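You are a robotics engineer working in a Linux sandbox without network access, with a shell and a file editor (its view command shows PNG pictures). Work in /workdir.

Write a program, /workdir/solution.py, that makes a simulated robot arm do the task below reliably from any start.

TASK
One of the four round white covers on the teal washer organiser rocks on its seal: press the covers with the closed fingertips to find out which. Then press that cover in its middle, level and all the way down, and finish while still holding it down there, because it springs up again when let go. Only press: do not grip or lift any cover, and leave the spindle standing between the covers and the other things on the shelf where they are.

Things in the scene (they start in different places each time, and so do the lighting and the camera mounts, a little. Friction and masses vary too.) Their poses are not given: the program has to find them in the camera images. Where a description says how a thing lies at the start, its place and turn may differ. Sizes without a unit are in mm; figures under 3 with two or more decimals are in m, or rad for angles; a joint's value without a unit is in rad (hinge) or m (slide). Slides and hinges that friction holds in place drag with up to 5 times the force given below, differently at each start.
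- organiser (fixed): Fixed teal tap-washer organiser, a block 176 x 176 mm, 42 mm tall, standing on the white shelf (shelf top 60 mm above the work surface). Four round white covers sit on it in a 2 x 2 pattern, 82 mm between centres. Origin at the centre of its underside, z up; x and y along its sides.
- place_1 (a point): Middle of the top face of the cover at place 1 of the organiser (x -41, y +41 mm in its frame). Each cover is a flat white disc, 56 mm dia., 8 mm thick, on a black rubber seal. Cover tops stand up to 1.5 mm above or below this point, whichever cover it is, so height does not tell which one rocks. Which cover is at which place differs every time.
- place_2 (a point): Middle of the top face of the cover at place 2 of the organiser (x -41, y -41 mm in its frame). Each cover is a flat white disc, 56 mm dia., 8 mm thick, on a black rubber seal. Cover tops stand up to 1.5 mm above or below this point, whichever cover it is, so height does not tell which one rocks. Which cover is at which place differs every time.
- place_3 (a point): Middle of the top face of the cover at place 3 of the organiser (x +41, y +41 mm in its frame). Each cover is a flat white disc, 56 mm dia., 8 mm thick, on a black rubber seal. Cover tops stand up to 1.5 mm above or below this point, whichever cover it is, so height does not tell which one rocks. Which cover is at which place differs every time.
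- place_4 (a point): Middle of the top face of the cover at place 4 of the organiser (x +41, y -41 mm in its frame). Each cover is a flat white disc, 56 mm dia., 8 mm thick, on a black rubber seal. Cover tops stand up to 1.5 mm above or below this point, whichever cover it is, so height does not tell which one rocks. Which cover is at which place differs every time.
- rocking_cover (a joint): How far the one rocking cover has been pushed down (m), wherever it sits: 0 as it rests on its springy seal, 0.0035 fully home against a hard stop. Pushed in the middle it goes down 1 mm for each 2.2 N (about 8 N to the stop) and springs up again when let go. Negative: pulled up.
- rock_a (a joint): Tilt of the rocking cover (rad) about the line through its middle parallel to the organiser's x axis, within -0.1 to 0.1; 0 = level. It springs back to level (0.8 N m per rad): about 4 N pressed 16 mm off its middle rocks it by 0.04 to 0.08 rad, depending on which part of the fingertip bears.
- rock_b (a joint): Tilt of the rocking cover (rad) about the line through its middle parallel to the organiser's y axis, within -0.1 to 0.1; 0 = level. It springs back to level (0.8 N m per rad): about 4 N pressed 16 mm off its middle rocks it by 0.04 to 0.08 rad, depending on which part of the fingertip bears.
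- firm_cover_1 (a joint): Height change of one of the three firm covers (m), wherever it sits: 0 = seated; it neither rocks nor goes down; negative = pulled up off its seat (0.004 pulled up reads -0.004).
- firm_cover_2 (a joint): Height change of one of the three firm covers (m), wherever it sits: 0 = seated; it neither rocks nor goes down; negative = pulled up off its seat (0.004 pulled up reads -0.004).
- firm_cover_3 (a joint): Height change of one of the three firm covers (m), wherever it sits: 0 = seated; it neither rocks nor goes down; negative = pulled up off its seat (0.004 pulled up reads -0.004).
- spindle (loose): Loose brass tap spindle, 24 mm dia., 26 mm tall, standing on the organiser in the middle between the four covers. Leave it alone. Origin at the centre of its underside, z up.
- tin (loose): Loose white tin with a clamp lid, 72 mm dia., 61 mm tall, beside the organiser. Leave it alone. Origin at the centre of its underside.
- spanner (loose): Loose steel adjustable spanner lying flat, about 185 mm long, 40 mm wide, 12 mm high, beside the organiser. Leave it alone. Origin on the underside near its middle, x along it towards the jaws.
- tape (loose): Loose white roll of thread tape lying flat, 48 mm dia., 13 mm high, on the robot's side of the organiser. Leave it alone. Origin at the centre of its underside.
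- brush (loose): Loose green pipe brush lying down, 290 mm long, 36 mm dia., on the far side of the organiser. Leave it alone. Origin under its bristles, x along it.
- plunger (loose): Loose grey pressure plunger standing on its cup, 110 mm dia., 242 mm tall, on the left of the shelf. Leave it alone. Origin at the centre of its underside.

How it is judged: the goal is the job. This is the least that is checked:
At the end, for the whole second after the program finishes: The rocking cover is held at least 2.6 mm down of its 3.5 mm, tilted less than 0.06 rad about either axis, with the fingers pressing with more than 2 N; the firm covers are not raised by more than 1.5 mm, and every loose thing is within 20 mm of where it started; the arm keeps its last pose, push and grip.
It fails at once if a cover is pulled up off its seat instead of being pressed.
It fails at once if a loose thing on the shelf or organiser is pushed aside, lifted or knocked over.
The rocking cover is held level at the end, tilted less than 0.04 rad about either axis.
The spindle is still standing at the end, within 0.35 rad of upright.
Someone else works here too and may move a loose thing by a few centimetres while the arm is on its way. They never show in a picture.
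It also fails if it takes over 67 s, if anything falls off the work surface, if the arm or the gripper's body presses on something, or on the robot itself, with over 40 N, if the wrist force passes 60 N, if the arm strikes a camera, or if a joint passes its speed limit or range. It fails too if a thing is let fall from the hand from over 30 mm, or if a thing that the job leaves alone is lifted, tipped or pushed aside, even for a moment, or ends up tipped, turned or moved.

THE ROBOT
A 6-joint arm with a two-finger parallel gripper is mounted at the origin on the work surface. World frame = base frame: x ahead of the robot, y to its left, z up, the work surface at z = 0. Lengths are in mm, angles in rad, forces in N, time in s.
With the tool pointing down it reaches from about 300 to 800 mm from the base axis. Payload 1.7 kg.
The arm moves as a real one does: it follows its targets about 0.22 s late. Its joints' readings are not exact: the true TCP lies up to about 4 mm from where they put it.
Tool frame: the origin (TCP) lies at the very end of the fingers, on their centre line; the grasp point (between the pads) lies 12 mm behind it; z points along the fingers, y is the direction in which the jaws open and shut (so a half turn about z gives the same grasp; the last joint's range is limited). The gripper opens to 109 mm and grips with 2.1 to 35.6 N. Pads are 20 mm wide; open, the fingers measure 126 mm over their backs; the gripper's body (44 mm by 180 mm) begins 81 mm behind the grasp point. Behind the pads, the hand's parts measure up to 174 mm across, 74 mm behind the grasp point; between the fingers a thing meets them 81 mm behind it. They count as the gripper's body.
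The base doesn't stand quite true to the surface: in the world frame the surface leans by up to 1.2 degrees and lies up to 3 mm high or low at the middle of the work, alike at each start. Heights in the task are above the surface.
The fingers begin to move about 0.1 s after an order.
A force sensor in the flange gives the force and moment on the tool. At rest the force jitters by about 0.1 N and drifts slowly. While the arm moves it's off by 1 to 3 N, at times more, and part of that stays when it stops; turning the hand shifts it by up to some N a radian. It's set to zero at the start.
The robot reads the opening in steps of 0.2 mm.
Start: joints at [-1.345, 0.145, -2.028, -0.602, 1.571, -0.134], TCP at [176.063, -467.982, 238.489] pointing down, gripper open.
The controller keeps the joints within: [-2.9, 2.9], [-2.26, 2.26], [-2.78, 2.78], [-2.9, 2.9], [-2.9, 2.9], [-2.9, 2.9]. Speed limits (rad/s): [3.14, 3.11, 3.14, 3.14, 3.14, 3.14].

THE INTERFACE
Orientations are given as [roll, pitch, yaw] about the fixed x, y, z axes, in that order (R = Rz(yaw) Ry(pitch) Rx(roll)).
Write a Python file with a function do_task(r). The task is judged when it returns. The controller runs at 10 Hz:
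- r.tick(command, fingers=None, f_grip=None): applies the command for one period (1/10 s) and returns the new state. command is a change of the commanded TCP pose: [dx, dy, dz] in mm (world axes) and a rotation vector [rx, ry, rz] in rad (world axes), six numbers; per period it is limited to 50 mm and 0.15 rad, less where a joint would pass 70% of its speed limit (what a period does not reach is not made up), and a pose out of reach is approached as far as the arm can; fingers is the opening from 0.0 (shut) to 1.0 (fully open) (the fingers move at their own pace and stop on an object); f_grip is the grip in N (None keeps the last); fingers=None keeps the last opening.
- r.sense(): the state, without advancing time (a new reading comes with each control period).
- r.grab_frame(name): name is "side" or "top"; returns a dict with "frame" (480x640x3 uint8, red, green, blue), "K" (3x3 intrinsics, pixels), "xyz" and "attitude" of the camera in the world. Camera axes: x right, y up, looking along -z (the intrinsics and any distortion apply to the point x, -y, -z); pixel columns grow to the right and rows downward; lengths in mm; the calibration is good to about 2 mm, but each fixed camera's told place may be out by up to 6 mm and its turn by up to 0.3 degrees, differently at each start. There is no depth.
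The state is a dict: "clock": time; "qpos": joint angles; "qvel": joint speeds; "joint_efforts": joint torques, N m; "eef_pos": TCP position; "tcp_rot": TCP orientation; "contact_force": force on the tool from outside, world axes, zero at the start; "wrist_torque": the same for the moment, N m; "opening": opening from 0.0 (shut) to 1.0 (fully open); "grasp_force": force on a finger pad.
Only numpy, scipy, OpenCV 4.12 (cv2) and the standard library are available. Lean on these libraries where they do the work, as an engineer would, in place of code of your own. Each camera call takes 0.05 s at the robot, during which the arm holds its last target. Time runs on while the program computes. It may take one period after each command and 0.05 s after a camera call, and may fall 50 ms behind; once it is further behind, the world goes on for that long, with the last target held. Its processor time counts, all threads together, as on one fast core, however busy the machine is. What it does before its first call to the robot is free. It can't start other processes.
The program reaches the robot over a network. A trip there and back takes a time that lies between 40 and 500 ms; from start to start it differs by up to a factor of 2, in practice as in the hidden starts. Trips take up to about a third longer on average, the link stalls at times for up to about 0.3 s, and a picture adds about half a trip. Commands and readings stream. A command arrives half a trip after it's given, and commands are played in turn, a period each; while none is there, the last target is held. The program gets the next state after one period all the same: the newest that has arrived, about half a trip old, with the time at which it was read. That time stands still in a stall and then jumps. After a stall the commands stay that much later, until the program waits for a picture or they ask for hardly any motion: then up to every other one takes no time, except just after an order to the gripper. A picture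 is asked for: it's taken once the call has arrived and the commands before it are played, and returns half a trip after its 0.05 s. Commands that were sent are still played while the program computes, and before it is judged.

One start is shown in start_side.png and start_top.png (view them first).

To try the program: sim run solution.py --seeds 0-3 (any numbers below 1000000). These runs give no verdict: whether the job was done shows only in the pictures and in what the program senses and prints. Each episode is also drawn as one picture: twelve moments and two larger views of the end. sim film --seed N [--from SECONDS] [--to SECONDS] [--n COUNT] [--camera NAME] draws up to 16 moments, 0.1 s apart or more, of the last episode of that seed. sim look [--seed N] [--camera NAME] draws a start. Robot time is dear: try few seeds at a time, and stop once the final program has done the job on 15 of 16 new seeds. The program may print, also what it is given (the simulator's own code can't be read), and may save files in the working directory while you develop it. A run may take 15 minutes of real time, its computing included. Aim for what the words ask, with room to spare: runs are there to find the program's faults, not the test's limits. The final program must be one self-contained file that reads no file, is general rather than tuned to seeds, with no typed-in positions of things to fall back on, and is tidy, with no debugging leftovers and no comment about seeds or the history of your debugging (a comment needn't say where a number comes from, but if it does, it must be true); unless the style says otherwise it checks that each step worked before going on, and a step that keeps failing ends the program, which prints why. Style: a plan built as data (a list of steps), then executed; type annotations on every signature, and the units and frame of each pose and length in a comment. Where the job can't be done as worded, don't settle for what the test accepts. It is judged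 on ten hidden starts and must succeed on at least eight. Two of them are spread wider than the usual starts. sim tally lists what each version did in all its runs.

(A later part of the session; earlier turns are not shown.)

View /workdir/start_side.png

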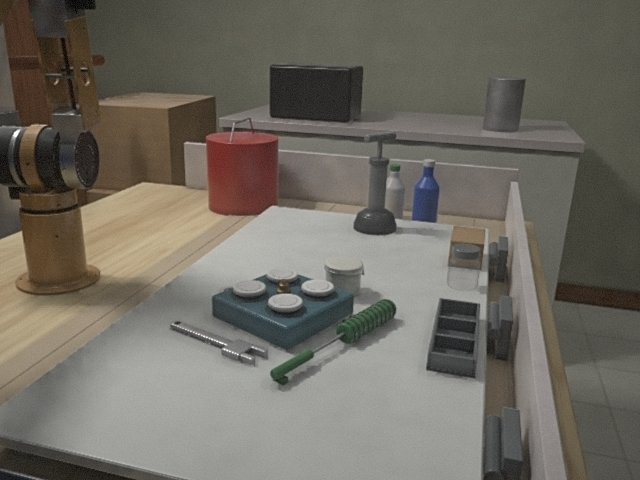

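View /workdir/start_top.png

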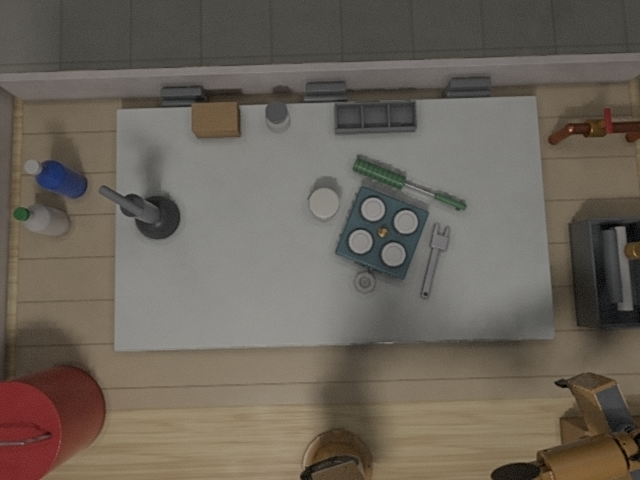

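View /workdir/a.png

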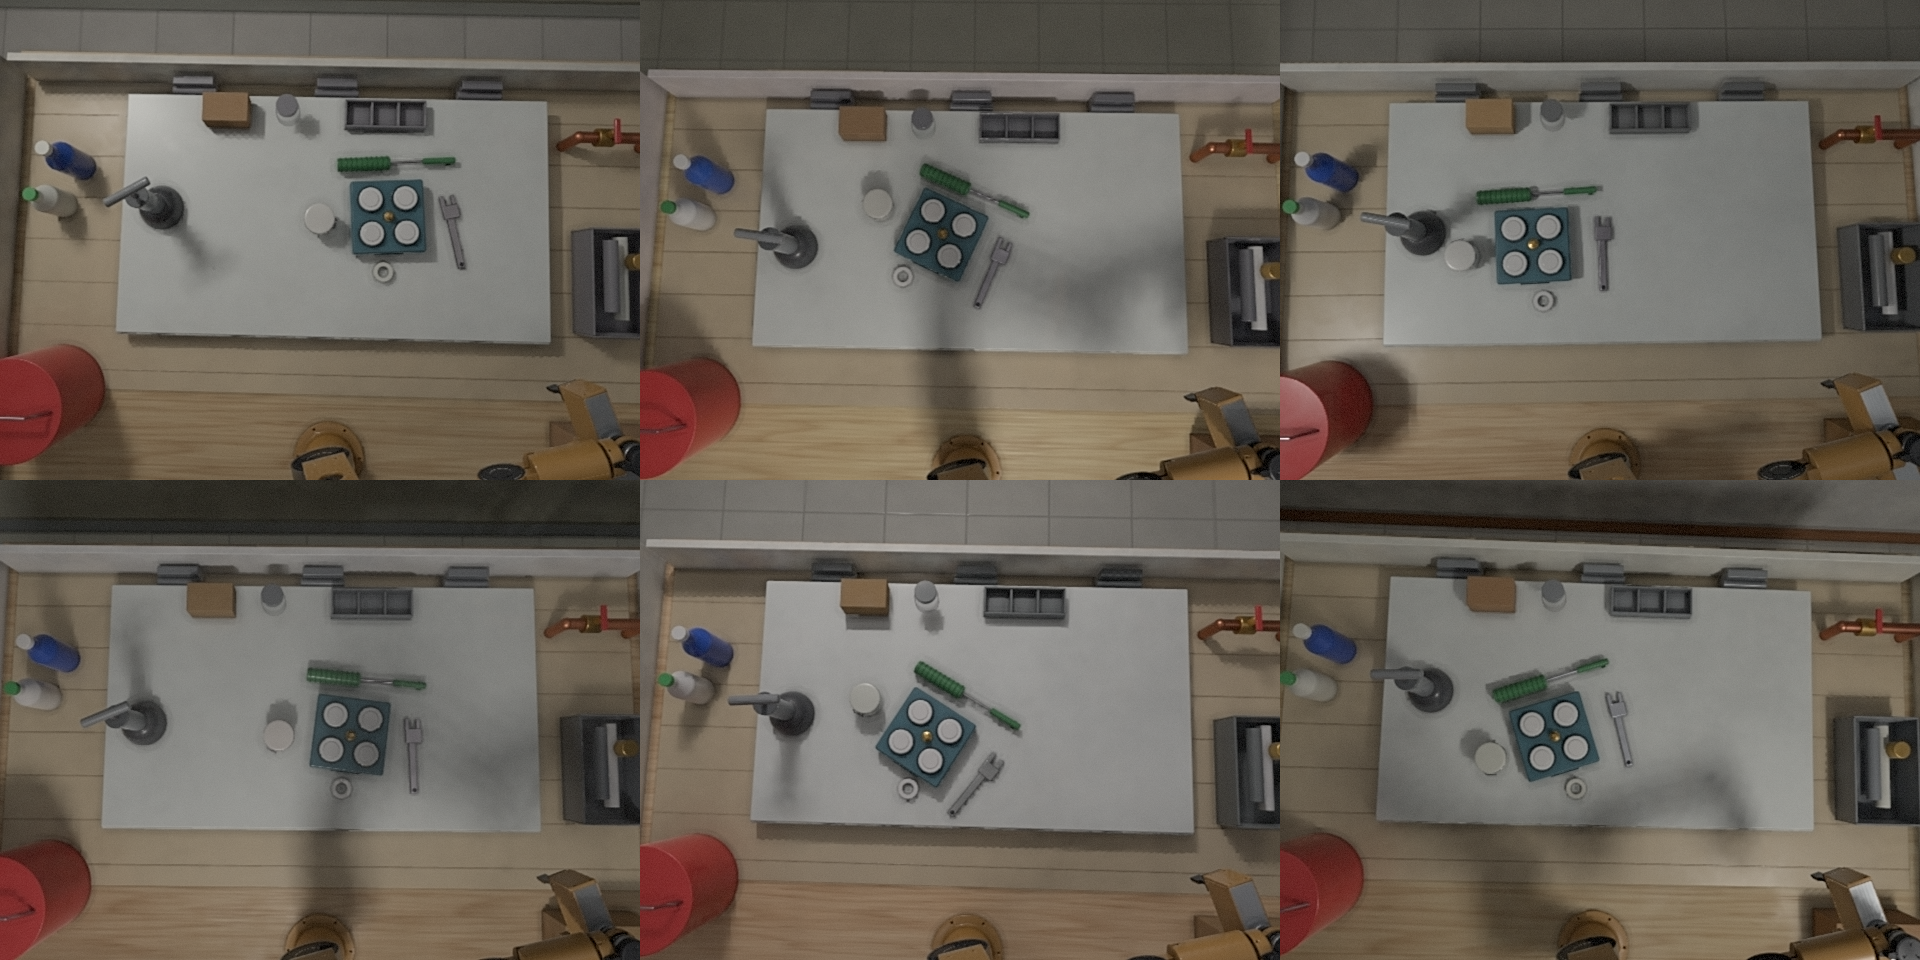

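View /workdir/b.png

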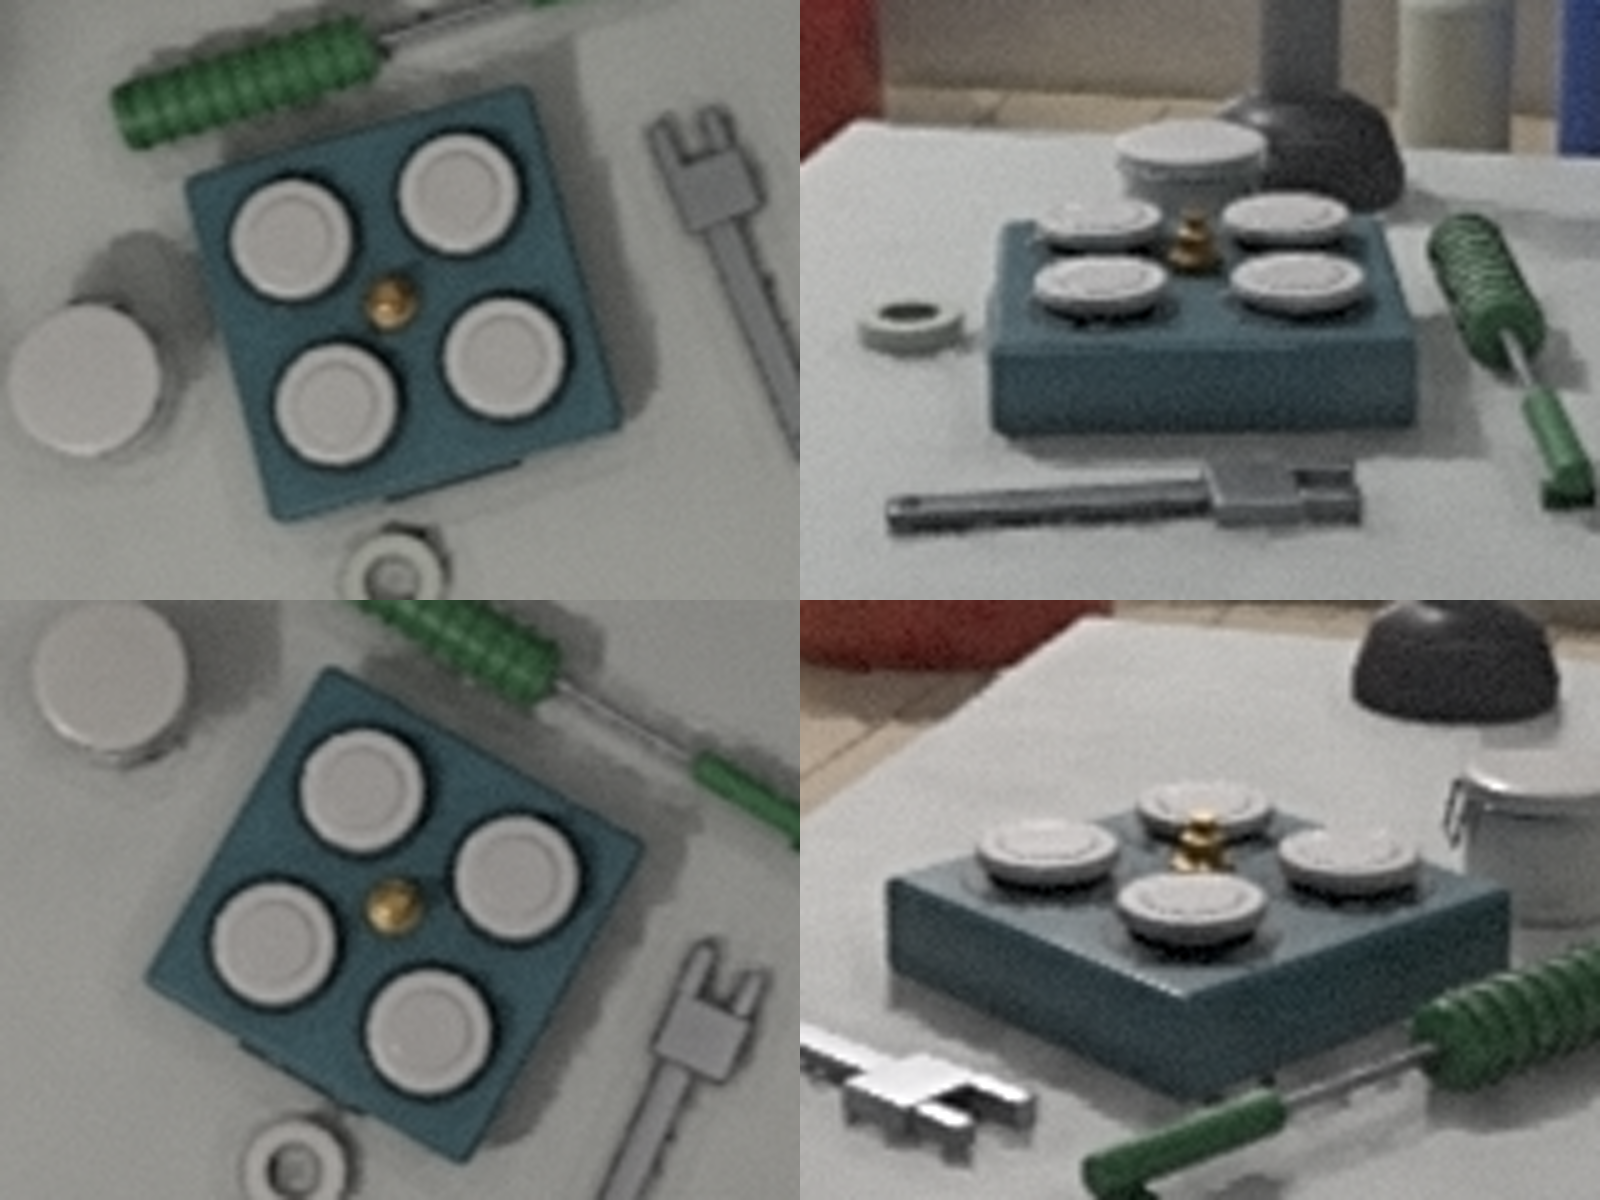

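```bash
cd /workdir; cat > vis.py <<'E'
import numpy as np, cv2
from scipy.spatial.transform import Rotation as Rot
from scipy import ndimage
class Cam:
    def __init__(s,f):
        s.K=np.array(f['K']); s.p=np.array(f['xyz'],float); s.R=Rot.from_euler('xyz',f['attitude']).as_matrix()@np.diag([1,-1,-1.]); s.img=f['frame']
    def proj(s,P):
        q=(np.asarray(P)-s.p)@s.R@s.K.T; return q[...,:2]/q[...,2:]
    def plane(s,uv,z):
        uv=np.asarray(uv,float); d=np.concatenate([uv,np.ones(uv.shape[:-1]+(1,))],-1)@np.linalg.inv(s.K).T@s.R.T
        return s.p+d*(z-s.p[2])/d[...,2:]
def covers_px(img):
    f=cv2.GaussianBlur(img.astype(np.float32),(0,0),1.0); R,G,B=f[...,0],f[...,1],f[...,2]
    teal=((np.minimum(G,B)-R)/(G+B+10)>0.07)&(abs(G-B)/(G+B+10)<0.13)
    teal=cv2.morphologyEx(teal.astype(np.uint8),cv2.MORPH_OPEN,np.ones((2,2)))
    n,lab,st,_=cv2.connectedComponentsWithStats(teal); k=1+np.argmax(st[1:,4])
    hull=np.zeros_like(teal); cv2.fillConvexPoly(hull,cv2.convexHull(cv2.findNonZero((lab==k).astype(np.uint8))),1)
    hull=cv2.erode(hull,np.ones((3,3)))
    g=img.min(2); t,_=cv2.threshold(g[hull>0],0,255,cv2.THRESH_OTSU)
    n,lab,st,c=cv2.connectedComponentsWithStats(((g>t)&(hull>0)).astype(np.uint8),connectivity=4)
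    o=1+np.argsort(-st[1:,4])[:4]
    return c[o],st[o,4]
E
cat vis.py > ex1.py; cat >> ex1.py <<'E'
import pickle,os
def do_task(r):
    log=[];pics={}
    s=r.sense(); cmd=np.array(s['eef_pos'],float); Rc=Rot.from_euler('xyz',s['tcp_rot'])
    pics['top0']=r.grab_frame('top'); pics['side0']=r.grab_frame('side')
    top=Cam(pics['top0']); c,a=covers_px(top.img); C=top.plane(c,114.); print(C,a)
    tag=['']
    def tick(d,w=(0,0,0)):
        nonlocal cmd
        cmd=cmd+d; s=r.tick(list(d)+list(w),fingers=0.0,f_grip=30); log.append((tag[0],cmd.copy(),s)); return s
    def move(p,R=None,v=30):
        nonlocal Rc
        d=np.array(p)-cmd; w=np.zeros(3) if R is None else (R*Rc.inv()).as_rotvec()
        n=int(np.ceil(max(np.linalg.norm(d)/v*1.5,np.linalg.norm(w)/0.1*1.5,2)))
        u=np.linspace(0,1,n+1); u=np.diff(u*u*(3-2*u))
        for k in u: tick(d*k,w*k)
        if R is not None: Rc=R
    def wait(n): return [tick(np.zeros(3)) for _ in range(n)]
    R=Rot.from_euler('xyz',[np.pi,0,-np.pi/2])
    m=C.mean(0)
    move([m[0],m[1],240],R); wait(6)
    pics['top1']=r.grab_frame('top'); pics['side1']=r.grab_frame('side'); pics['s1']=r.sense()
    for i in range(4):
        tag[0]=f'mv{i}'
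        move([C[i,0],C[i,1],135]);move([C[i,0],C[i,1],124]); tag[0]=f'w{i}'; S=wait(10); f0=np.mean([s['contact_force'] for s in S[-3:]],0)
        pics[f'sidea{i}']=r.grab_frame('side'); pics[f'sa{i}']=r.sense()
        if i==0: pics['topa']=r.grab_frame('top')
        tag[0]=f'd{i}'
        while cmd[2]>100:
            s=tick(np.array([0,0,-.3]))
            if s['contact_force'][2]-f0[2]>9: break
        tag[0]=f'h{i}'; wait(12)
        pics[f'sideb{i}']=r.grab_frame('side'); pics[f'sb{i}']=r.sense()
        tag[0]=f'u{i}'; move([cmd[0],cmd[1],135])
    pickle.dump((log,pics,C),open('data/e%d.pkl'%len(os.listdir('data')),'wb'))
E
python3 -c "
from vis import *
for i in range(2,8): print(covers_px(cv2.imread(f'pics/look_{i}.png')[...,::-1])[1])
"; sim run ex1.py --seeds 1; ls data
```

```text
[441 440 434 430]
[436 423 421 419]
[448 446 437 437]
[445 371  98]
[451 450 446 446]
[455 453 451 447]
seed 1: ran (31.32 s)
  peaks (forces smoothed over 0.04 s; joint_speed as a share of its limit): {'wrist_N': 21.37, 'joint_speed': 0.27}
  printed:
    [[527.7305442  207.574976   114.        ]
     [548.45650634 127.74215037 114.        ]
     [607.0809606  228.5845324  114.        ]
     [627.94575966 148.66987131 114.        ]] [447 436 431 426]
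seed 1 drawn, picture: /workdir/pics/film_3_1.png
1 run
e2.pkl
g0.pkl
g1.pkl
```

```bash
cd /workdir; cat > an.py <<'E'
import pickle,sys
from vis import *
np.set_printoptions(precision=2,suppress=True,linewidth=200)
log,pics,C=pickle.load(open(sys.argv[1],'rb'))
for t,c,s in log:
    if t[:1] in 'wdhu' and t: print(t,'%.2f'%s['clock'],'%.2f'%c[2],s['eef_pos']-[c[0],c[1],0],s['contact_force'],s['wrist_torque']*1000)
print(s)
ims=[]
for k,sk in [('side1','s1'),('sidea0','sa0'),('sideb1','sb1'),('sideb2','sb2'),('top1','s1'),('topa','sa0')]:
    cam=Cam(pics[k]); u=cam.proj(pics[sk]['eef_pos']); x,y=u.round().astype(int)
    im=cv2.resize(cam.img[y-70:y+40,x-60:x+60,::-1],None,fx=5,fy=5,interpolation=cv2.INTER_CUBIC)
    cv2.circle(im,tuple(((u-[x-60,y-70]+.5)*5).astype(int)),3,(0,0,255),-1); ims.append(im)
cv2.imwrite('b.png',np.vstack([np.hstack(ims[:3]),np.hstack(ims[3:])]))
E
python3 an.py data/e2.pkl
```

View /workdir/b.png

View /workdir/pics/film_3_1.png

```text
w0 5.92 124.00 [  2.5   -1.34 136.56] [-1.82  0.7  -0.35] [ 10.97  25.63 -28.57]
w0 6.03 124.00 [  1.35  -0.66 130.42] [-0.51 -0.6  -0.06] [ 0.02 -6.31 -1.55]
w0 6.12 124.00 [  0.63  -0.64 126.89] [-1.07  0.09 -0.19] [ -3.22   1.6  -19.31]
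w0 6.22 124.00 [  0.54  -0.58 125.92] [-1.54  0.21  0.29] [ -8.     9.73 -26.94]
w0 6.33 124.00 [  0.53  -0.51 125.75] [-1.8   0.17  0.17] [  6.3    9.88 -34.  ]
w0 6.42 124.00 [  0.41  -0.48 125.51] [-1.63  0.34  0.49] [ -2.53  10.99 -31.67]
w0 6.53 124.00 [  0.28  -0.47 125.23] [-1.02 -0.47  0.24] [  2.28  12.84 -10.95]
w0 6.62 124.00 [  0.21  -0.48 125.06] [-0.81  0.41  0.52] [  2.45   9.93 -13.64]
w0 6.72 124.00 [  0.16  -0.47 124.96] [-0.87 -0.11  0.77] [-11.59  11.53 -28.56]
w0 6.82 124.00 [  0.14  -0.47 124.91] [-0.87  0.2   0.33] [  1.36   3.43 -17.32]
d0 7.21 123.70 [  0.11  -0.47 124.83] [-0.77 -0.11  0.58] [ -8.74  10.34 -11.94]
d0 7.31 123.40 [  0.11  -0.47 124.81] [-0.75  0.34  0.94] [-2.7   7.57 -8.45]
d0 7.41 123.10 [  0.11  -0.48 124.65] [-0.9  -0.26  0.87] [ -4.37  11.34 -11.25]
d0 7.51 122.80 [  0.11  -0.46 124.41] [-1.48 -0.12  0.86] [-16.99  20.63 -14.13]
d0 7.61 122.50 [  0.09  -0.48 124.08] [-1.25  0.27  0.53] [ -7.73  10.12 -22.98]
d0 7.70 122.20 [  0.09  -0.48 123.82] [-0.63 -0.27  0.63] [ -4.58   5.74 -10.28]
d0 7.81 121.90 [  0.1   -0.46 123.52] [-0.47 -0.01  0.87] [-11.69   7.82  -1.5 ]
d0 7.90 121.60 [  0.09  -0.48 123.24] [-0.69 -0.31  0.78] [-11.82  11.14  -9.33]
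d0 8.01 121.30 [  0.09  -0.46 122.92] [-0.45 -0.47  1.01] [-14.59  19.48   3.54]
d0 8.11 121.00 [  0.11  -0.48 122.62] [-0.51 -0.51  1.01] [-13.68   3.19  -7.42]
d0 8.21 120.70 [  0.11  -0.47 122.35] [-0.7  -0.03  0.86] [-21.29   6.38   0.48]
d0 8.31 120.40 [  0.1   -0.48 122.04] [-0.93 -0.23  1.21] [-12.35  12.97  -2.85]
d0 8.41 120.10 [  0.11  -0.47 121.76] [-1.02 -0.08  0.9 ] [-14.85  16.32 -28.43]
d0 8.51 119.80 [  0.09  -0.48 121.45] [-1.12 -0.46  1.09] [ -6.89  -1.84 -12.  ]
d0 8.61 119.50 [  0.1   -0.47 121.15] [-1.26 -0.01  0.96] [ -3.98  12.25 -14.32]
d0 8.71 119.20 [  0.13  -0.45 120.9 ] [-2.2  -0.73  2.11] [-50.6  184.59 -16.67]
d0 8.81 118.90 [  0.21  -0.44 120.83] [-4.56 -0.64  5.15] [-154.43  685.71   -2.7 ]
d0 8.90 118.60 [  0.25  -0.42 120.76] [-7.21 -1.49  8.46] [-266.37 1181.44   -0.48]
d0 9.01 118.30 [  0.29  -0.39 120.72] [-10.03  -2.23  10.89] [-387.93 1704.04   -3.19]
h0 9.11 118.30 [  0.31  -0.38 120.64] [-12.27  -3.26  13.7 ] [-488.77 2208.19  -26.57]
h0 9.20 118.30 [  0.32  -0.38 120.59] [-14.32  -3.4   16.12] [-589.17 2636.04  -33.45]
h0 9.31 118.30 [  0.49  -0.32 120.64] [-13.31  -2.76  15.65] [-536.18 2404.8   -24.88]
h0 9.41 118.30 [  0.49  -0.34 120.61] [-13.89  -2.89  16.52] [-564.41 2516.    -40.62]
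h0 9.51 118.30 [  0.48  -0.33 120.6 ] [-14.04  -3.1   16.1 ] [-573.59 2525.95  -28.04]
h0 9.61 118.30 [  0.48  -0.35 120.6 ] [-13.97  -2.97  16.23] [-566.05 2528.97  -39.82]
h0 9.70 118.30 [  0.48  -0.32 120.61] [-14.07  -3.01  16.2 ] [-574.68 2519.79  -34.52]
h0 9.80 118.30 [  0.5   -0.34 120.62] [-14.17  -3.08  16.27] [-572.58 2530.87  -27.41]
h0 9.91 118.30 [  0.49  -0.32 120.63] [-13.98  -3.2   16.22] [-557.5  2522.48  -32.67]
h0 10.01 118.30 [  0.49  -0.33 120.61] [-13.99  -3.05  16.07] [-564.7  2520.99  -29.44]
h0 10.11 118.30 [  0.49  -0.33 120.62] [-14.38  -2.94  16.53] [-573.27 2515.71  -29.78]
h0 10.20 118.30 [  0.47  -0.33 120.6 ] [-13.83  -3.26  16.3 ] [-550.45 2527.97  -25.11]
u0 10.45 126.65 [  0.49  -0.35 120.61] [-13.87  -2.8   16.21] [-570.75 2535.21  -22.23]
u0 10.55 135.00 [  0.48  -0.32 120.61] [-13.66  -2.97  16.26] [-572.67 2525.22  -30.42]
w1 11.35 124.00 [ -0.48   3.62 134.72] [-0.45  0.4  -0.15] [-15.79  14.05   0.01]
w1 11.45 124.00 [  0.03   1.5  130.85] [-0.6  -0.57  0.44] [-19.6   -0.08 -12.02]
w1 11.55 124.00 [ -0.47   0.69 126.78] [-0.79  0.17  0.46] [ -9.23  10.32 -22.91]
w1 11.65 124.00 [ -0.31   0.32 125.45] [-0.9  -0.37 -0.01] [  1.64  10.71 -15.55]
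w1 11.75 124.00 [ -0.03   0.04 125.31] [-0.92  0.12 -0.18] [  9.18  13.81 -19.76]
w1 11.84 124.00 [  0.08  -0.12 125.25] [-1.4  -0.98  0.19] [  1.81   5.74 -25.27]
w1 11.95 124.00 [  0.1   -0.27 125.11] [-1.25 -0.75 -0.01] [ 2.62  9.72 -9.5 ]
w1 12.05 124.00 [  0.09  -0.34 124.98] [-1.12 -0.85  0.11] [ -6.01   2.36 -12.52]
w1 12.15 124.00 [  0.09  -0.41 124.9 ] [-1.08 -0.66 -0.06] [ -3.99  -1.47 -17.96]
w1 12.25 124.00 [  0.09  -0.44 124.86] [-0.76 -0.54  0.13] [ -4.23   4.05 -13.37]
d1 12.48 123.70 [  0.1   -0.45 124.84] [-1.19 -0.79  0.45] [ -1.98  11.75 -14.69]
d1 12.58 123.40 [  0.1   -0.44 124.82] [-0.99 -0.43  0.12] [ -0.02  12.52 -19.46]
d1 12.68 123.10 [  0.11  -0.42 124.67] [-1.12 -0.44  0.74] [ -9.47  14.82 -16.4 ]
d1 12.78 122.80 [  0.1   -0.44 124.41] [-1.5  -0.24  0.56] [-15.6    9.7  -14.21]
d1 12.88 122.50 [  0.08  -0.44 124.09] [-1.04 -0.28  0.52] [  1.28   3.91 -17.31]
d1 12.98 122.20 [  0.1   -0.45 123.81] [-0.71 -0.51  0.3 ] [ -0.33  11.47 -16.82]
d1 13.08 121.90 [  0.08  -0.44 123.51] [-1.09 -0.22  0.65] [ -5.96  11.4  -10.22]
d1 13.18 121.60 [  0.11  -0.46 123.23] [-1.2  -0.4   0.57] [ -5.97   6.32 -22.21]
d1 13.28 121.30 [  0.1   -0.44 122.95] [-1.18 -0.2   0.65] [-13.21   6.42 -10.54]
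d1 13.38 121.00 [  0.09  -0.44 122.63] [-0.89  0.03  0.92] [-22.9   14.28 -11.32]
d1 13.47 120.70 [  0.08  -0.45 122.33] [-1.   -0.02  1.07] [ -7.47  15.46 -18.31]
d1 13.58 120.40 [  0.1   -0.45 122.02] [-1.17 -0.24  0.84] [-10.04   6.69 -11.49]
d1 13.68 120.10 [  0.09  -0.45 121.71] [-0.59  0.02  0.48] [  1.16  -2.55 -10.61]
d1 13.78 119.80 [  0.09  -0.45 121.46] [-0.52  0.35  0.03] [ -3.1    2.3  -16.54]
d1 13.88 119.50 [  0.1   -0.45 121.14] [-0.74  0.17  0.01] [ 10.12   5.05 -27.  ]
d1 13.98 119.20 [  0.1   -0.45 120.82] [-0.92  0.39  0.33] [  5.99   0.78 -21.51]
d1 14.07 118.90 [  0.09  -0.45 120.54] [-0.91  0.59  0.41] [  0.07  10.38 -20.9 ]
d1 14.18 118.60 [  0.1   -0.45 120.26] [-0.82  0.31  0.5 ] [ 6.36  5.53 -8.93]
d1 14.28 118.30 [  0.1   -0.45 119.92] [-1.11  0.39  0.5 ] [  5.82  14.77 -22.54]
d1 14.38 118.00 [  0.09  -0.46 119.62] [-1.54 -0.13  0.22] [ -0.65  11.14 -24.34]
d1 14.48 117.70 [  0.1   -0.46 119.32] [-1.71  0.23 -0.16] [  3.54  14.77 -35.22]
d1 14.57 117.40 [  0.09  -0.45 119.05] [-1.19  0.33  0.15] [ -3.13   1.38 -16.43]
d1 14.68 117.10 [  0.1   -0.45 118.74] [-1.14  0.35  0.29] [  2.82  12.54 -15.76]
d1 14.78 116.80 [  0.09  -0.44 118.42] [-1.01 -0.12  0.53] [  1.16   6.1  -19.56]
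d1 14.88 116.50 [  0.15  -0.45 118.22] [-1.91  0.25  1.68] [  1.27 209.28 -13.9 ]
d1 14.98 116.20 [  0.21  -0.41 118.13] [-4.93  0.12  5.17] [-42.49 770.42  -4.27]
d1 15.08 115.90 [  0.24  -0.43 118.05] [-7.99 -0.81  8.51] [ -82.46 1348.74    0.53]
d1 15.18 115.60 [  0.29  -0.39 118.03] [-10.67  -1.05  11.35] [-121.22 1891.71  -14.18]
h1 15.28 115.60 [  0.3   -0.4  117.95] [-13.37  -1.31  13.8 ] [-150.52 2412.4   -26.68]
h1 15.38 115.60 [  0.35  -0.37 117.96] [-15.13  -1.54  16.6 ] [-190.86 2844.17  -49.21]
h1 15.48 115.60 [  0.51  -0.36 117.97] [-12.42  -1.44  14.84] [-142.96 2290.82  -14.19]
h1 15.53 115.60 [  0.53  -0.35 117.95] [-13.92  -1.47  16.05] [-171.   2594.85  -29.22]
h1 15.68 115.60 [  0.52  -0.36 117.94] [-13.96  -1.65  16.36] [-172.28 2591.83  -20.81]
h1 15.78 115.60 [  0.5   -0.36 117.92] [-14.24  -1.58  15.99] [-168.19 2589.15  -15.16]
h1 15.88 115.60 [  0.52  -0.37 117.94] [-14.08  -1.49  16.21] [-176.5  2588.63  -22.85]
h1 15.98 115.60 [  0.52  -0.36 117.93] [-13.98  -1.4   16.2 ] [-165.47 2586.2   -26.63]
h1 16.08 115.60 [  0.52  -0.37 117.94] [-13.85  -1.54  16.13] [-172.87 2596.42  -30.04]
h1 16.18 115.60 [  0.53  -0.36 117.94] [-13.91  -1.33  16.19] [-165.4  2581.62  -31.31]
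h1 16.28 115.60 [  0.52  -0.36 117.93] [-14.    -1.72  15.94] [-171.84 2598.17  -21.46]
h1 16.38 115.60 [  0.51  -0.36 117.93] [-14.03  -1.59  16.59] [-173.04 2594.09  -25.83]
u1 16.63 125.30 [  0.52  -0.37 117.94] [-13.91  -1.55  15.94] [-180.5  2598.89  -18.14]
u1 16.73 135.00 [  0.52  -0.35 117.96] [-13.67  -1.61  15.93] [-163.47 2548.67  -15.13]
w2 17.63 124.00 [ -0.95  -5.91 135.14] [-1.25 -0.21  0.24] [ 21.09   0.58 -18.41]
w2 17.73 124.00 [ -1.13  -3.58 129.43] [-0.53  0.08  0.37] [ 6.32 12.43 -6.74]
w2 17.83 124.00 [ -1.85  -2.63 125.23] [-0.82  0.45  0.59] [-4.39 25.7  -4.13]
w2 17.93 124.00 [ -1.02  -1.77 124.74] [-1.4   0.36  0.51] [-11.42   9.7  -22.08]
w2 18.03 124.00 [ -0.35  -1.19 125.09] [-1.52 -0.21  0.19] [ -1.65   2.47 -23.03]
w2 18.13 124.00 [ -0.14  -0.85 125.12] [-1.32 -0.52  0.28] [ 0.3   6.02 -4.38]
w2 18.23 124.00 [ -0.06  -0.68 124.98] [-1.33 -1.12  0.52] [ -9.84  12.19 -19.49]
w2 18.33 124.00 [ -0.01  -0.6  124.89] [-1.12 -1.23  0.28] [ -0.31  11.78 -11.85]
w2 18.43 124.00 [  0.02  -0.53 124.84] [-1.56 -1.19  0.31] [-11.55  13.53 -11.98]
w2 18.53 124.00 [  0.07  -0.5  124.84] [-1.33 -0.96  0.77] [-10.47  13.18 -15.77]
d2 18.78 123.70 [  0.08  -0.5  124.81] [-1.52 -1.13  0.4 ] [-7.59 10.99 -9.9 ]
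d2 18.88 123.40 [  0.12  -0.49 124.81] [-1.22 -1.25  0.42] [-17.39  -0.19 -13.69]
d2 18.98 123.10 [  0.17  -0.46 124.72] [-1.2  -1.41  0.42] [-13.99   2.19  -8.3 ]
d2 19.07 122.80 [  0.23  -0.44 124.55] [-1.1  -1.73  0.36] [-4.93 12.08 -6.08]
d2 19.18 122.50 [  0.32  -0.41 124.31] [-1.57 -1.51  0.61] [-17.55   9.29  -7.72]
d2 19.27 122.20 [  0.39  -0.39 124.13] [-0.87 -1.43  0.23] [-19.33  11.19  -8.08]
d2 19.38 121.90 [  0.51  -0.38 123.93] [-0.66 -1.08  0.26] [-7.12  5.22 -6.23]
d2 19.48 121.60 [  0.58  -0.35 123.73] [-0.68 -1.09  0.11] [-2.98 -1.12 -1.76]
d2 19.58 121.30 [  0.68  -0.31 123.53] [-0.84 -1.36  0.27] [-5.33  1.75 -2.15]
d2 19.68 121.00 [  0.77  -0.3  123.3 ] [-1.67 -1.19  0.21] [ -4.2   15.87 -13.44]
d2 19.78 120.70 [  0.85  -0.27 123.08] [-1.52 -1.42  0.34] [ -3.55  14.81 -30.1 ]
d2 19.88 120.40 [  0.94  -0.23 122.89] [-1.24 -1.31 -0.07] [ -7.91  14.47 -16.67]
d2 19.98 120.10 [  1.02  -0.2  122.65] [-1.42 -0.93  0.26] [ -1.29   7.92 -18.36]
d2 20.08 119.80 [  0.97  -0.24 122.31] [-1.76 -1.04  0.2 ] [ -5.19   9.93 -15.31]
d2 20.18 119.50 [  0.53  -0.35 121.56] [-1.14 -0.73  0.22] [ -6.1   15.02 -15.21]
d2 20.27 119.20 [  0.41  -0.41 121.16] [-1.05 -0.14  0.47] [ 44.9  -36.71 -22.37]
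d2 20.38 118.90 [  0.4   -0.36 120.91] [-0.44  0.18  0.73] [100.16 -38.58  -8.89]
d2 20.48 118.60 [  0.41  -0.36 120.64] [-0.72  0.19  0.59] [159.03 -53.02  -4.41]
d2 20.58 118.30 [  0.43  -0.33 120.41] [-0.8   0.06  1.75] [190.26 -44.94  -4.72]
d2 20.68 118.00 [  0.43  -0.32 120.13] [-0.83 -0.15  2.78] [192.58 -35.98  -4.  ]
d2 20.78 117.70 [  0.43  -0.32 119.84] [-1.1  -0.39  3.32] [209.89  -4.91 -15.24]
d2 20.88 117.40 [  0.44  -0.31 119.6 ] [-1.36 -0.11  3.05] [231.48  11.22  -6.69]
d2 20.98 117.10 [  0.44  -0.31 119.28] [-1.21  0.6   4.29] [247.78  31.18  -1.59]
d2 21.08 116.80 [  0.43  -0.3  118.98] [-1.38  0.53  4.65] [275.64  41.41  -5.25]
d2 21.18 116.50 [  0.43  -0.31 118.68] [-0.97  0.34  4.82] [297.61  70.55  16.75]
d2 21.28 116.20 [  0.45  -0.3  118.41] [-1.11  1.17  5.52] [319.25  92.3  -10.79]
d2 21.38 115.90 [  0.45  -0.28 118.12] [-1.84  1.03  6.27] [323.73 178.35  -8.78]
d2 21.48 115.60 [  0.44  -0.19 117.89] [-2.15  0.29  6.67] [ 56.63 169.96 -26.76]
d2 21.58 115.30 [  0.46  -0.2  117.65] [-1.86  0.17  7.22] [ 47.41 253.56 -16.01]
d2 21.68 115.00 [  0.46  -0.17 117.43] [-2.83  0.02  7.7 ] [ 40.   335.11 -20.05]
d2 21.78 114.70 [  0.49  -0.19 117.19] [-2.87  0.43  7.95] [ 46.62 431.62 -22.09]
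d2 21.88 114.40 [  0.51  -0.16 116.97] [-3.99  0.67  9.39] [ 53.81 620.66 -36.85]
d2 21.98 114.10 [  0.56  -0.1  116.86] [-5.92  0.48 10.44] [ 52.13 909.43 -62.05]
h2 22.08 114.10 [  0.62  -0.08 116.77] [-6.91  0.53 11.83] [  34.18 1157.58  -57.9 ]
h2 22.18 114.10 [  0.64   0.01 116.7 ] [-7.43 -0.55 12.49] [-169.75 1242.34  -54.71]
h2 22.28 114.10 [  0.65   0.04 116.62] [-7.88 -1.13 13.41] [-230.69 1351.73  -67.5 ]
h2 22.38 114.10 [  0.64   0.06 116.6 ] [-8.17 -1.44 13.64] [-245.18 1385.08  -63.38]
h2 22.48 114.10 [  0.66   0.04 116.61] [-8.02 -0.77 13.58] [-231.05 1398.78  -73.29]
h2 22.58 114.10 [  0.66   0.05 116.6 ] [-8.28 -1.2  13.69] [-230.16 1395.75  -72.61]
h2 22.68 114.10 [  0.68   0.03 116.61] [-8.13 -1.07 13.86] [-237.91 1409.32  -59.04]
h2 22.78 114.10 [  0.66   0.05 116.6 ] [-8.33 -1.05 13.87] [-237.3  1414.06  -73.13]
h2 22.88 114.10 [  0.67   0.04 116.6 ] [-8.25 -0.82 13.75] [-236.34 1407.32  -68.23]
h2 22.98 114.10 [  0.66   0.03 116.6 ] [-8.2  -1.15 13.39] [-228.7  1409.43  -71.01]
h2 23.08 114.10 [  0.65   0.06 116.6 ] [-8.07 -0.84 13.73] [-236.28 1405.39  -66.25]
h2 23.18 114.10 [  0.67   0.04 116.61] [-8.45 -1.12 13.72] [-244.31 1406.88  -67.21]
u2 23.43 124.55 [  0.66   0.03 116.59] [-8.28 -0.87 13.92] [-240.37 1416.11  -67.33]
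u2 23.53 135.00 [  0.67   0.06 116.62] [-8.23 -1.02 13.75] [-248.06 1403.11  -69.43]
w3 24.33 124.00 [ -0.69   2.86 134.63] [-0.93 -0.68  0.28] [-24.4   23.84 -17.39]
w3 24.43 124.00 [ -0.07   1.18 131.43] [-1.69 -0.31  0.33] [-17.71   4.86 -29.26]
w3 24.52 124.00 [ -0.45   0.65 127.57] [-0.14 -0.11 -0.39] [-8.08 10.39 -8.5 ]
w3 24.63 124.00 [ -0.39   0.28 125.59] [-0.38 -0.07  0.31] [ -5.95   7.27 -10.49]
w3 24.73 124.00 [ -0.09   0.04 125.37] [-0.66  0.26  0.57] [-11.04   8.39 -10.4 ]
w3 24.83 124.00 [  0.04  -0.14 125.26] [-1.16  0.1   0.55] [ -5.05  14.82 -17.3 ]
w3 24.93 124.00 [  0.09  -0.26 125.16] [-1.02  0.04  0.36] [-9.47  8.99 -8.05]
w3 25.03 124.00 [  0.09  -0.35 125.  ] [-0.55 -0.07  0.43] [ -2.44  13.39 -13.89]
w3 25.13 124.00 [  0.07  -0.4  124.9 ] [-0.86  0.32  0.56] [ -5.89   1.15 -12.51]
w3 25.23 124.00 [  0.08  -0.43 124.84] [-0.73  0.16  0.51] [ -9.81   6.58 -15.66]
d3 25.48 123.70 [  0.1   -0.47 124.82] [-0.6 -0.   0.5] [ -6.74   8.11 -12.85]
d3 25.58 123.40 [  0.1   -0.44 124.81] [-0.64  0.45  0.65] [ -7.77   7.18 -11.49]
d3 25.68 123.10 [  0.11  -0.44 124.69] [-0.45  0.22  0.43] [-11.72   6.65  -4.23]
d3 25.78 122.80 [  0.1   -0.47 124.39] [-0.38  0.35  0.92] [-9.1   5.54 -3.38]
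d3 25.88 122.50 [  0.08  -0.44 124.09] [-0.72  0.37  0.37] [  4.44  11.9  -24.33]
d3 25.98 122.20 [  0.09  -0.44 123.83] [-0.31  0.36  0.07] [-10.18   8.97  -8.75]
d3 26.07 121.90 [  0.09  -0.46 123.54] [-0.28 -0.43  0.49] [  4.11   8.66 -10.21]
d3 26.18 121.60 [  0.09  -0.45 123.21] [-0.92  0.07  0.01] [ -2.09  -1.01 -19.53]
d3 26.28 121.30 [  0.09  -0.45 122.93] [-0.77 -0.16  0.13] [ -3.57   8.95 -16.59]
d3 26.38 121.00 [  0.1   -0.46 122.64] [-0.85 -0.06  0.34] [-8.52  1.7   2.52]
d3 26.48 120.70 [  0.09  -0.44 122.37] [-0.8  -0.03  0.12] [ -0.46   4.44 -12.26]
d3 26.57 120.40 [  0.11  -0.43 122.11] [-0.82 -0.62  0.02] [  8.15   2.84 -14.71]
d3 26.68 120.10 [  0.1   -0.44 121.76] [-0.7 -0.3  0.7] [-13.4    8.05  -1.62]
d3 26.78 119.80 [  0.1   -0.44 121.47] [-0.89 -0.42  0.57] [-18.08   5.58 -11.91]
d3 26.80 119.50 [  0.1   -0.48 121.39] [-1.1  -0.92  0.79] [-12.33  -1.91  -2.92]
d3 26.98 119.20 [  0.08  -0.45 120.86] [-1.12 -0.41  0.19] [  0.39   0.18 -14.65]
d3 27.08 118.90 [  0.08  -0.46 120.68] [-0.79 -0.66  0.2 ] [-0.82  8.56 -6.13]
d3 27.18 118.60 [  0.12  -0.44 120.59] [-1.08 -0.74  0.1 ] [ -0.31  10.71 -14.44]
d3 27.28 118.30 [  0.11  -0.45 120.33] [-1.09 -0.75 -0.16] [  2.15   4.07 -24.46]
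d3 27.38 118.00 [  0.11  -0.45 120.03] [-0.86 -0.06 -0.07] [  7.29  16.64 -10.01]
d3 27.48 117.70 [  0.09  -0.46 119.7 ] [-0.98 -0.57 -0.05] [ -4.39  -0.37 -18.3 ]
d3 27.58 117.40 [  0.09  -0.44 119.41] [-1.4  -0.25  0.19] [ -6.31   5.92 -20.63]
d3 27.68 117.10 [  0.12  -0.45 119.15] [-1.36 -0.58  0.58] [ -6.69   2.06 -16.87]
d3 27.78 116.80 [  0.08  -0.46 118.8 ] [-1.21  0.02  0.69] [ -6.36  17.36 -17.71]
d3 27.88 116.50 [  0.14  -0.44 118.58] [-1.04  0.13  1.36] [ -5.92 107.62  -7.04]
d3 27.98 116.20 [  0.21  -0.45 118.5 ] [-3.65 -0.24  3.6 ] [-49.26 560.57  -4.59]
d3 28.08 115.90 [  0.24  -0.43 118.44] [-5.83 -0.39  6.28] [ -97.63 1052.51   10.72]
d3 28.18 115.60 [  0.27  -0.39 118.4 ] [-8.23 -0.88  8.73] [-129.42 1568.38    0.94]
d3 28.28 115.30 [  0.43  -0.39 118.38] [-6.98 -0.95  8.7 ] [-118.32 1357.28   10.3 ]
d3 28.35 115.00 [  0.51  -0.37 118.35] [-9.26 -1.16 10.51] [-159.46 1756.55   11.97]
h3 28.48 115.00 [  0.75  -0.34 118.33] [-10.56  -1.85  11.8 ] [-191.43 2021.53   11.18]
h3 28.58 115.00 [  0.9   -0.32 118.3 ] [-11.78  -2.03  12.98] [-205.35 2266.73   -2.8 ]
h3 28.68 115.00 [  1.05  -0.31 118.29] [-11.33  -1.29  13.15] [-194.48 2057.64   -2.61]
h3 28.78 115.00 [  1.16  -0.27 118.28] [-11.37  -1.68  14.  ] [-207.23 2176.24  -12.02]
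h3 28.88 115.00 [  1.16  -0.28 118.27] [-11.77  -1.76  14.04] [-194.88 2200.57  -12.1 ]
h3 28.98 115.00 [  1.16  -0.26 118.26] [-11.5   -1.63  14.11] [-189.52 2204.9    -7.91]
h3 29.08 115.00 [  1.16  -0.27 118.27] [-11.53  -1.71  14.28] [-194.29 2212.96   -5.96]
h3 29.18 115.00 [  1.15  -0.28 118.26] [-11.7   -1.39  14.36] [-196.53 2210.81   -8.77]
h3 29.28 115.00 [  1.15  -0.28 118.27] [-11.46  -1.39  13.97] [-203.17 2211.9    -2.49]
h3 29.38 115.00 [  1.18  -0.28 118.3 ] [-11.57  -1.64  14.15] [-199.16 2217.6   -16.03]
h3 29.48 115.00 [  1.15  -0.28 118.27] [-11.68  -1.47  14.05] [-206.6  2220.5   -12.37]
h3 29.58 115.00 [  1.17  -0.27 118.28] [-11.9   -1.82  14.17] [-202.36 2217.96   -2.57]
u3 29.85 125.00 [  1.17  -0.28 118.28] [-11.52  -1.53  14.05] [-203.19 2207.9    -1.82]
u3 29.96 135.00 [  1.18  -0.29 118.29] [-11.66  -1.48  14.05] [-203.65 2227.07   -5.61]
{'clock': 29.9583, 'qpos': array([ 0.13,  0.7 , -1.66, -0.79,  1.57,  1.7 ]), 'qvel': array([-0.,  0.,  0.,  0., -0.,  0.]), 'joint_efforts': array([ -5.57, -33.65,   8.96,  -1.92,  -0.29,  -0.59]), 'eef_pos': array([629.12, 148.38, 118.29]), 'tcp_rot': array([-3.14, -0.  , -1.57]), 'contact_force': array([-11.66,  -1.48,  14.05]), 'wrist_torque': array([-0.2 ,  2.23, -0.01]), 'grasp_force': 7.218878317507915, 'opening': 0.004771097628240486}
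```

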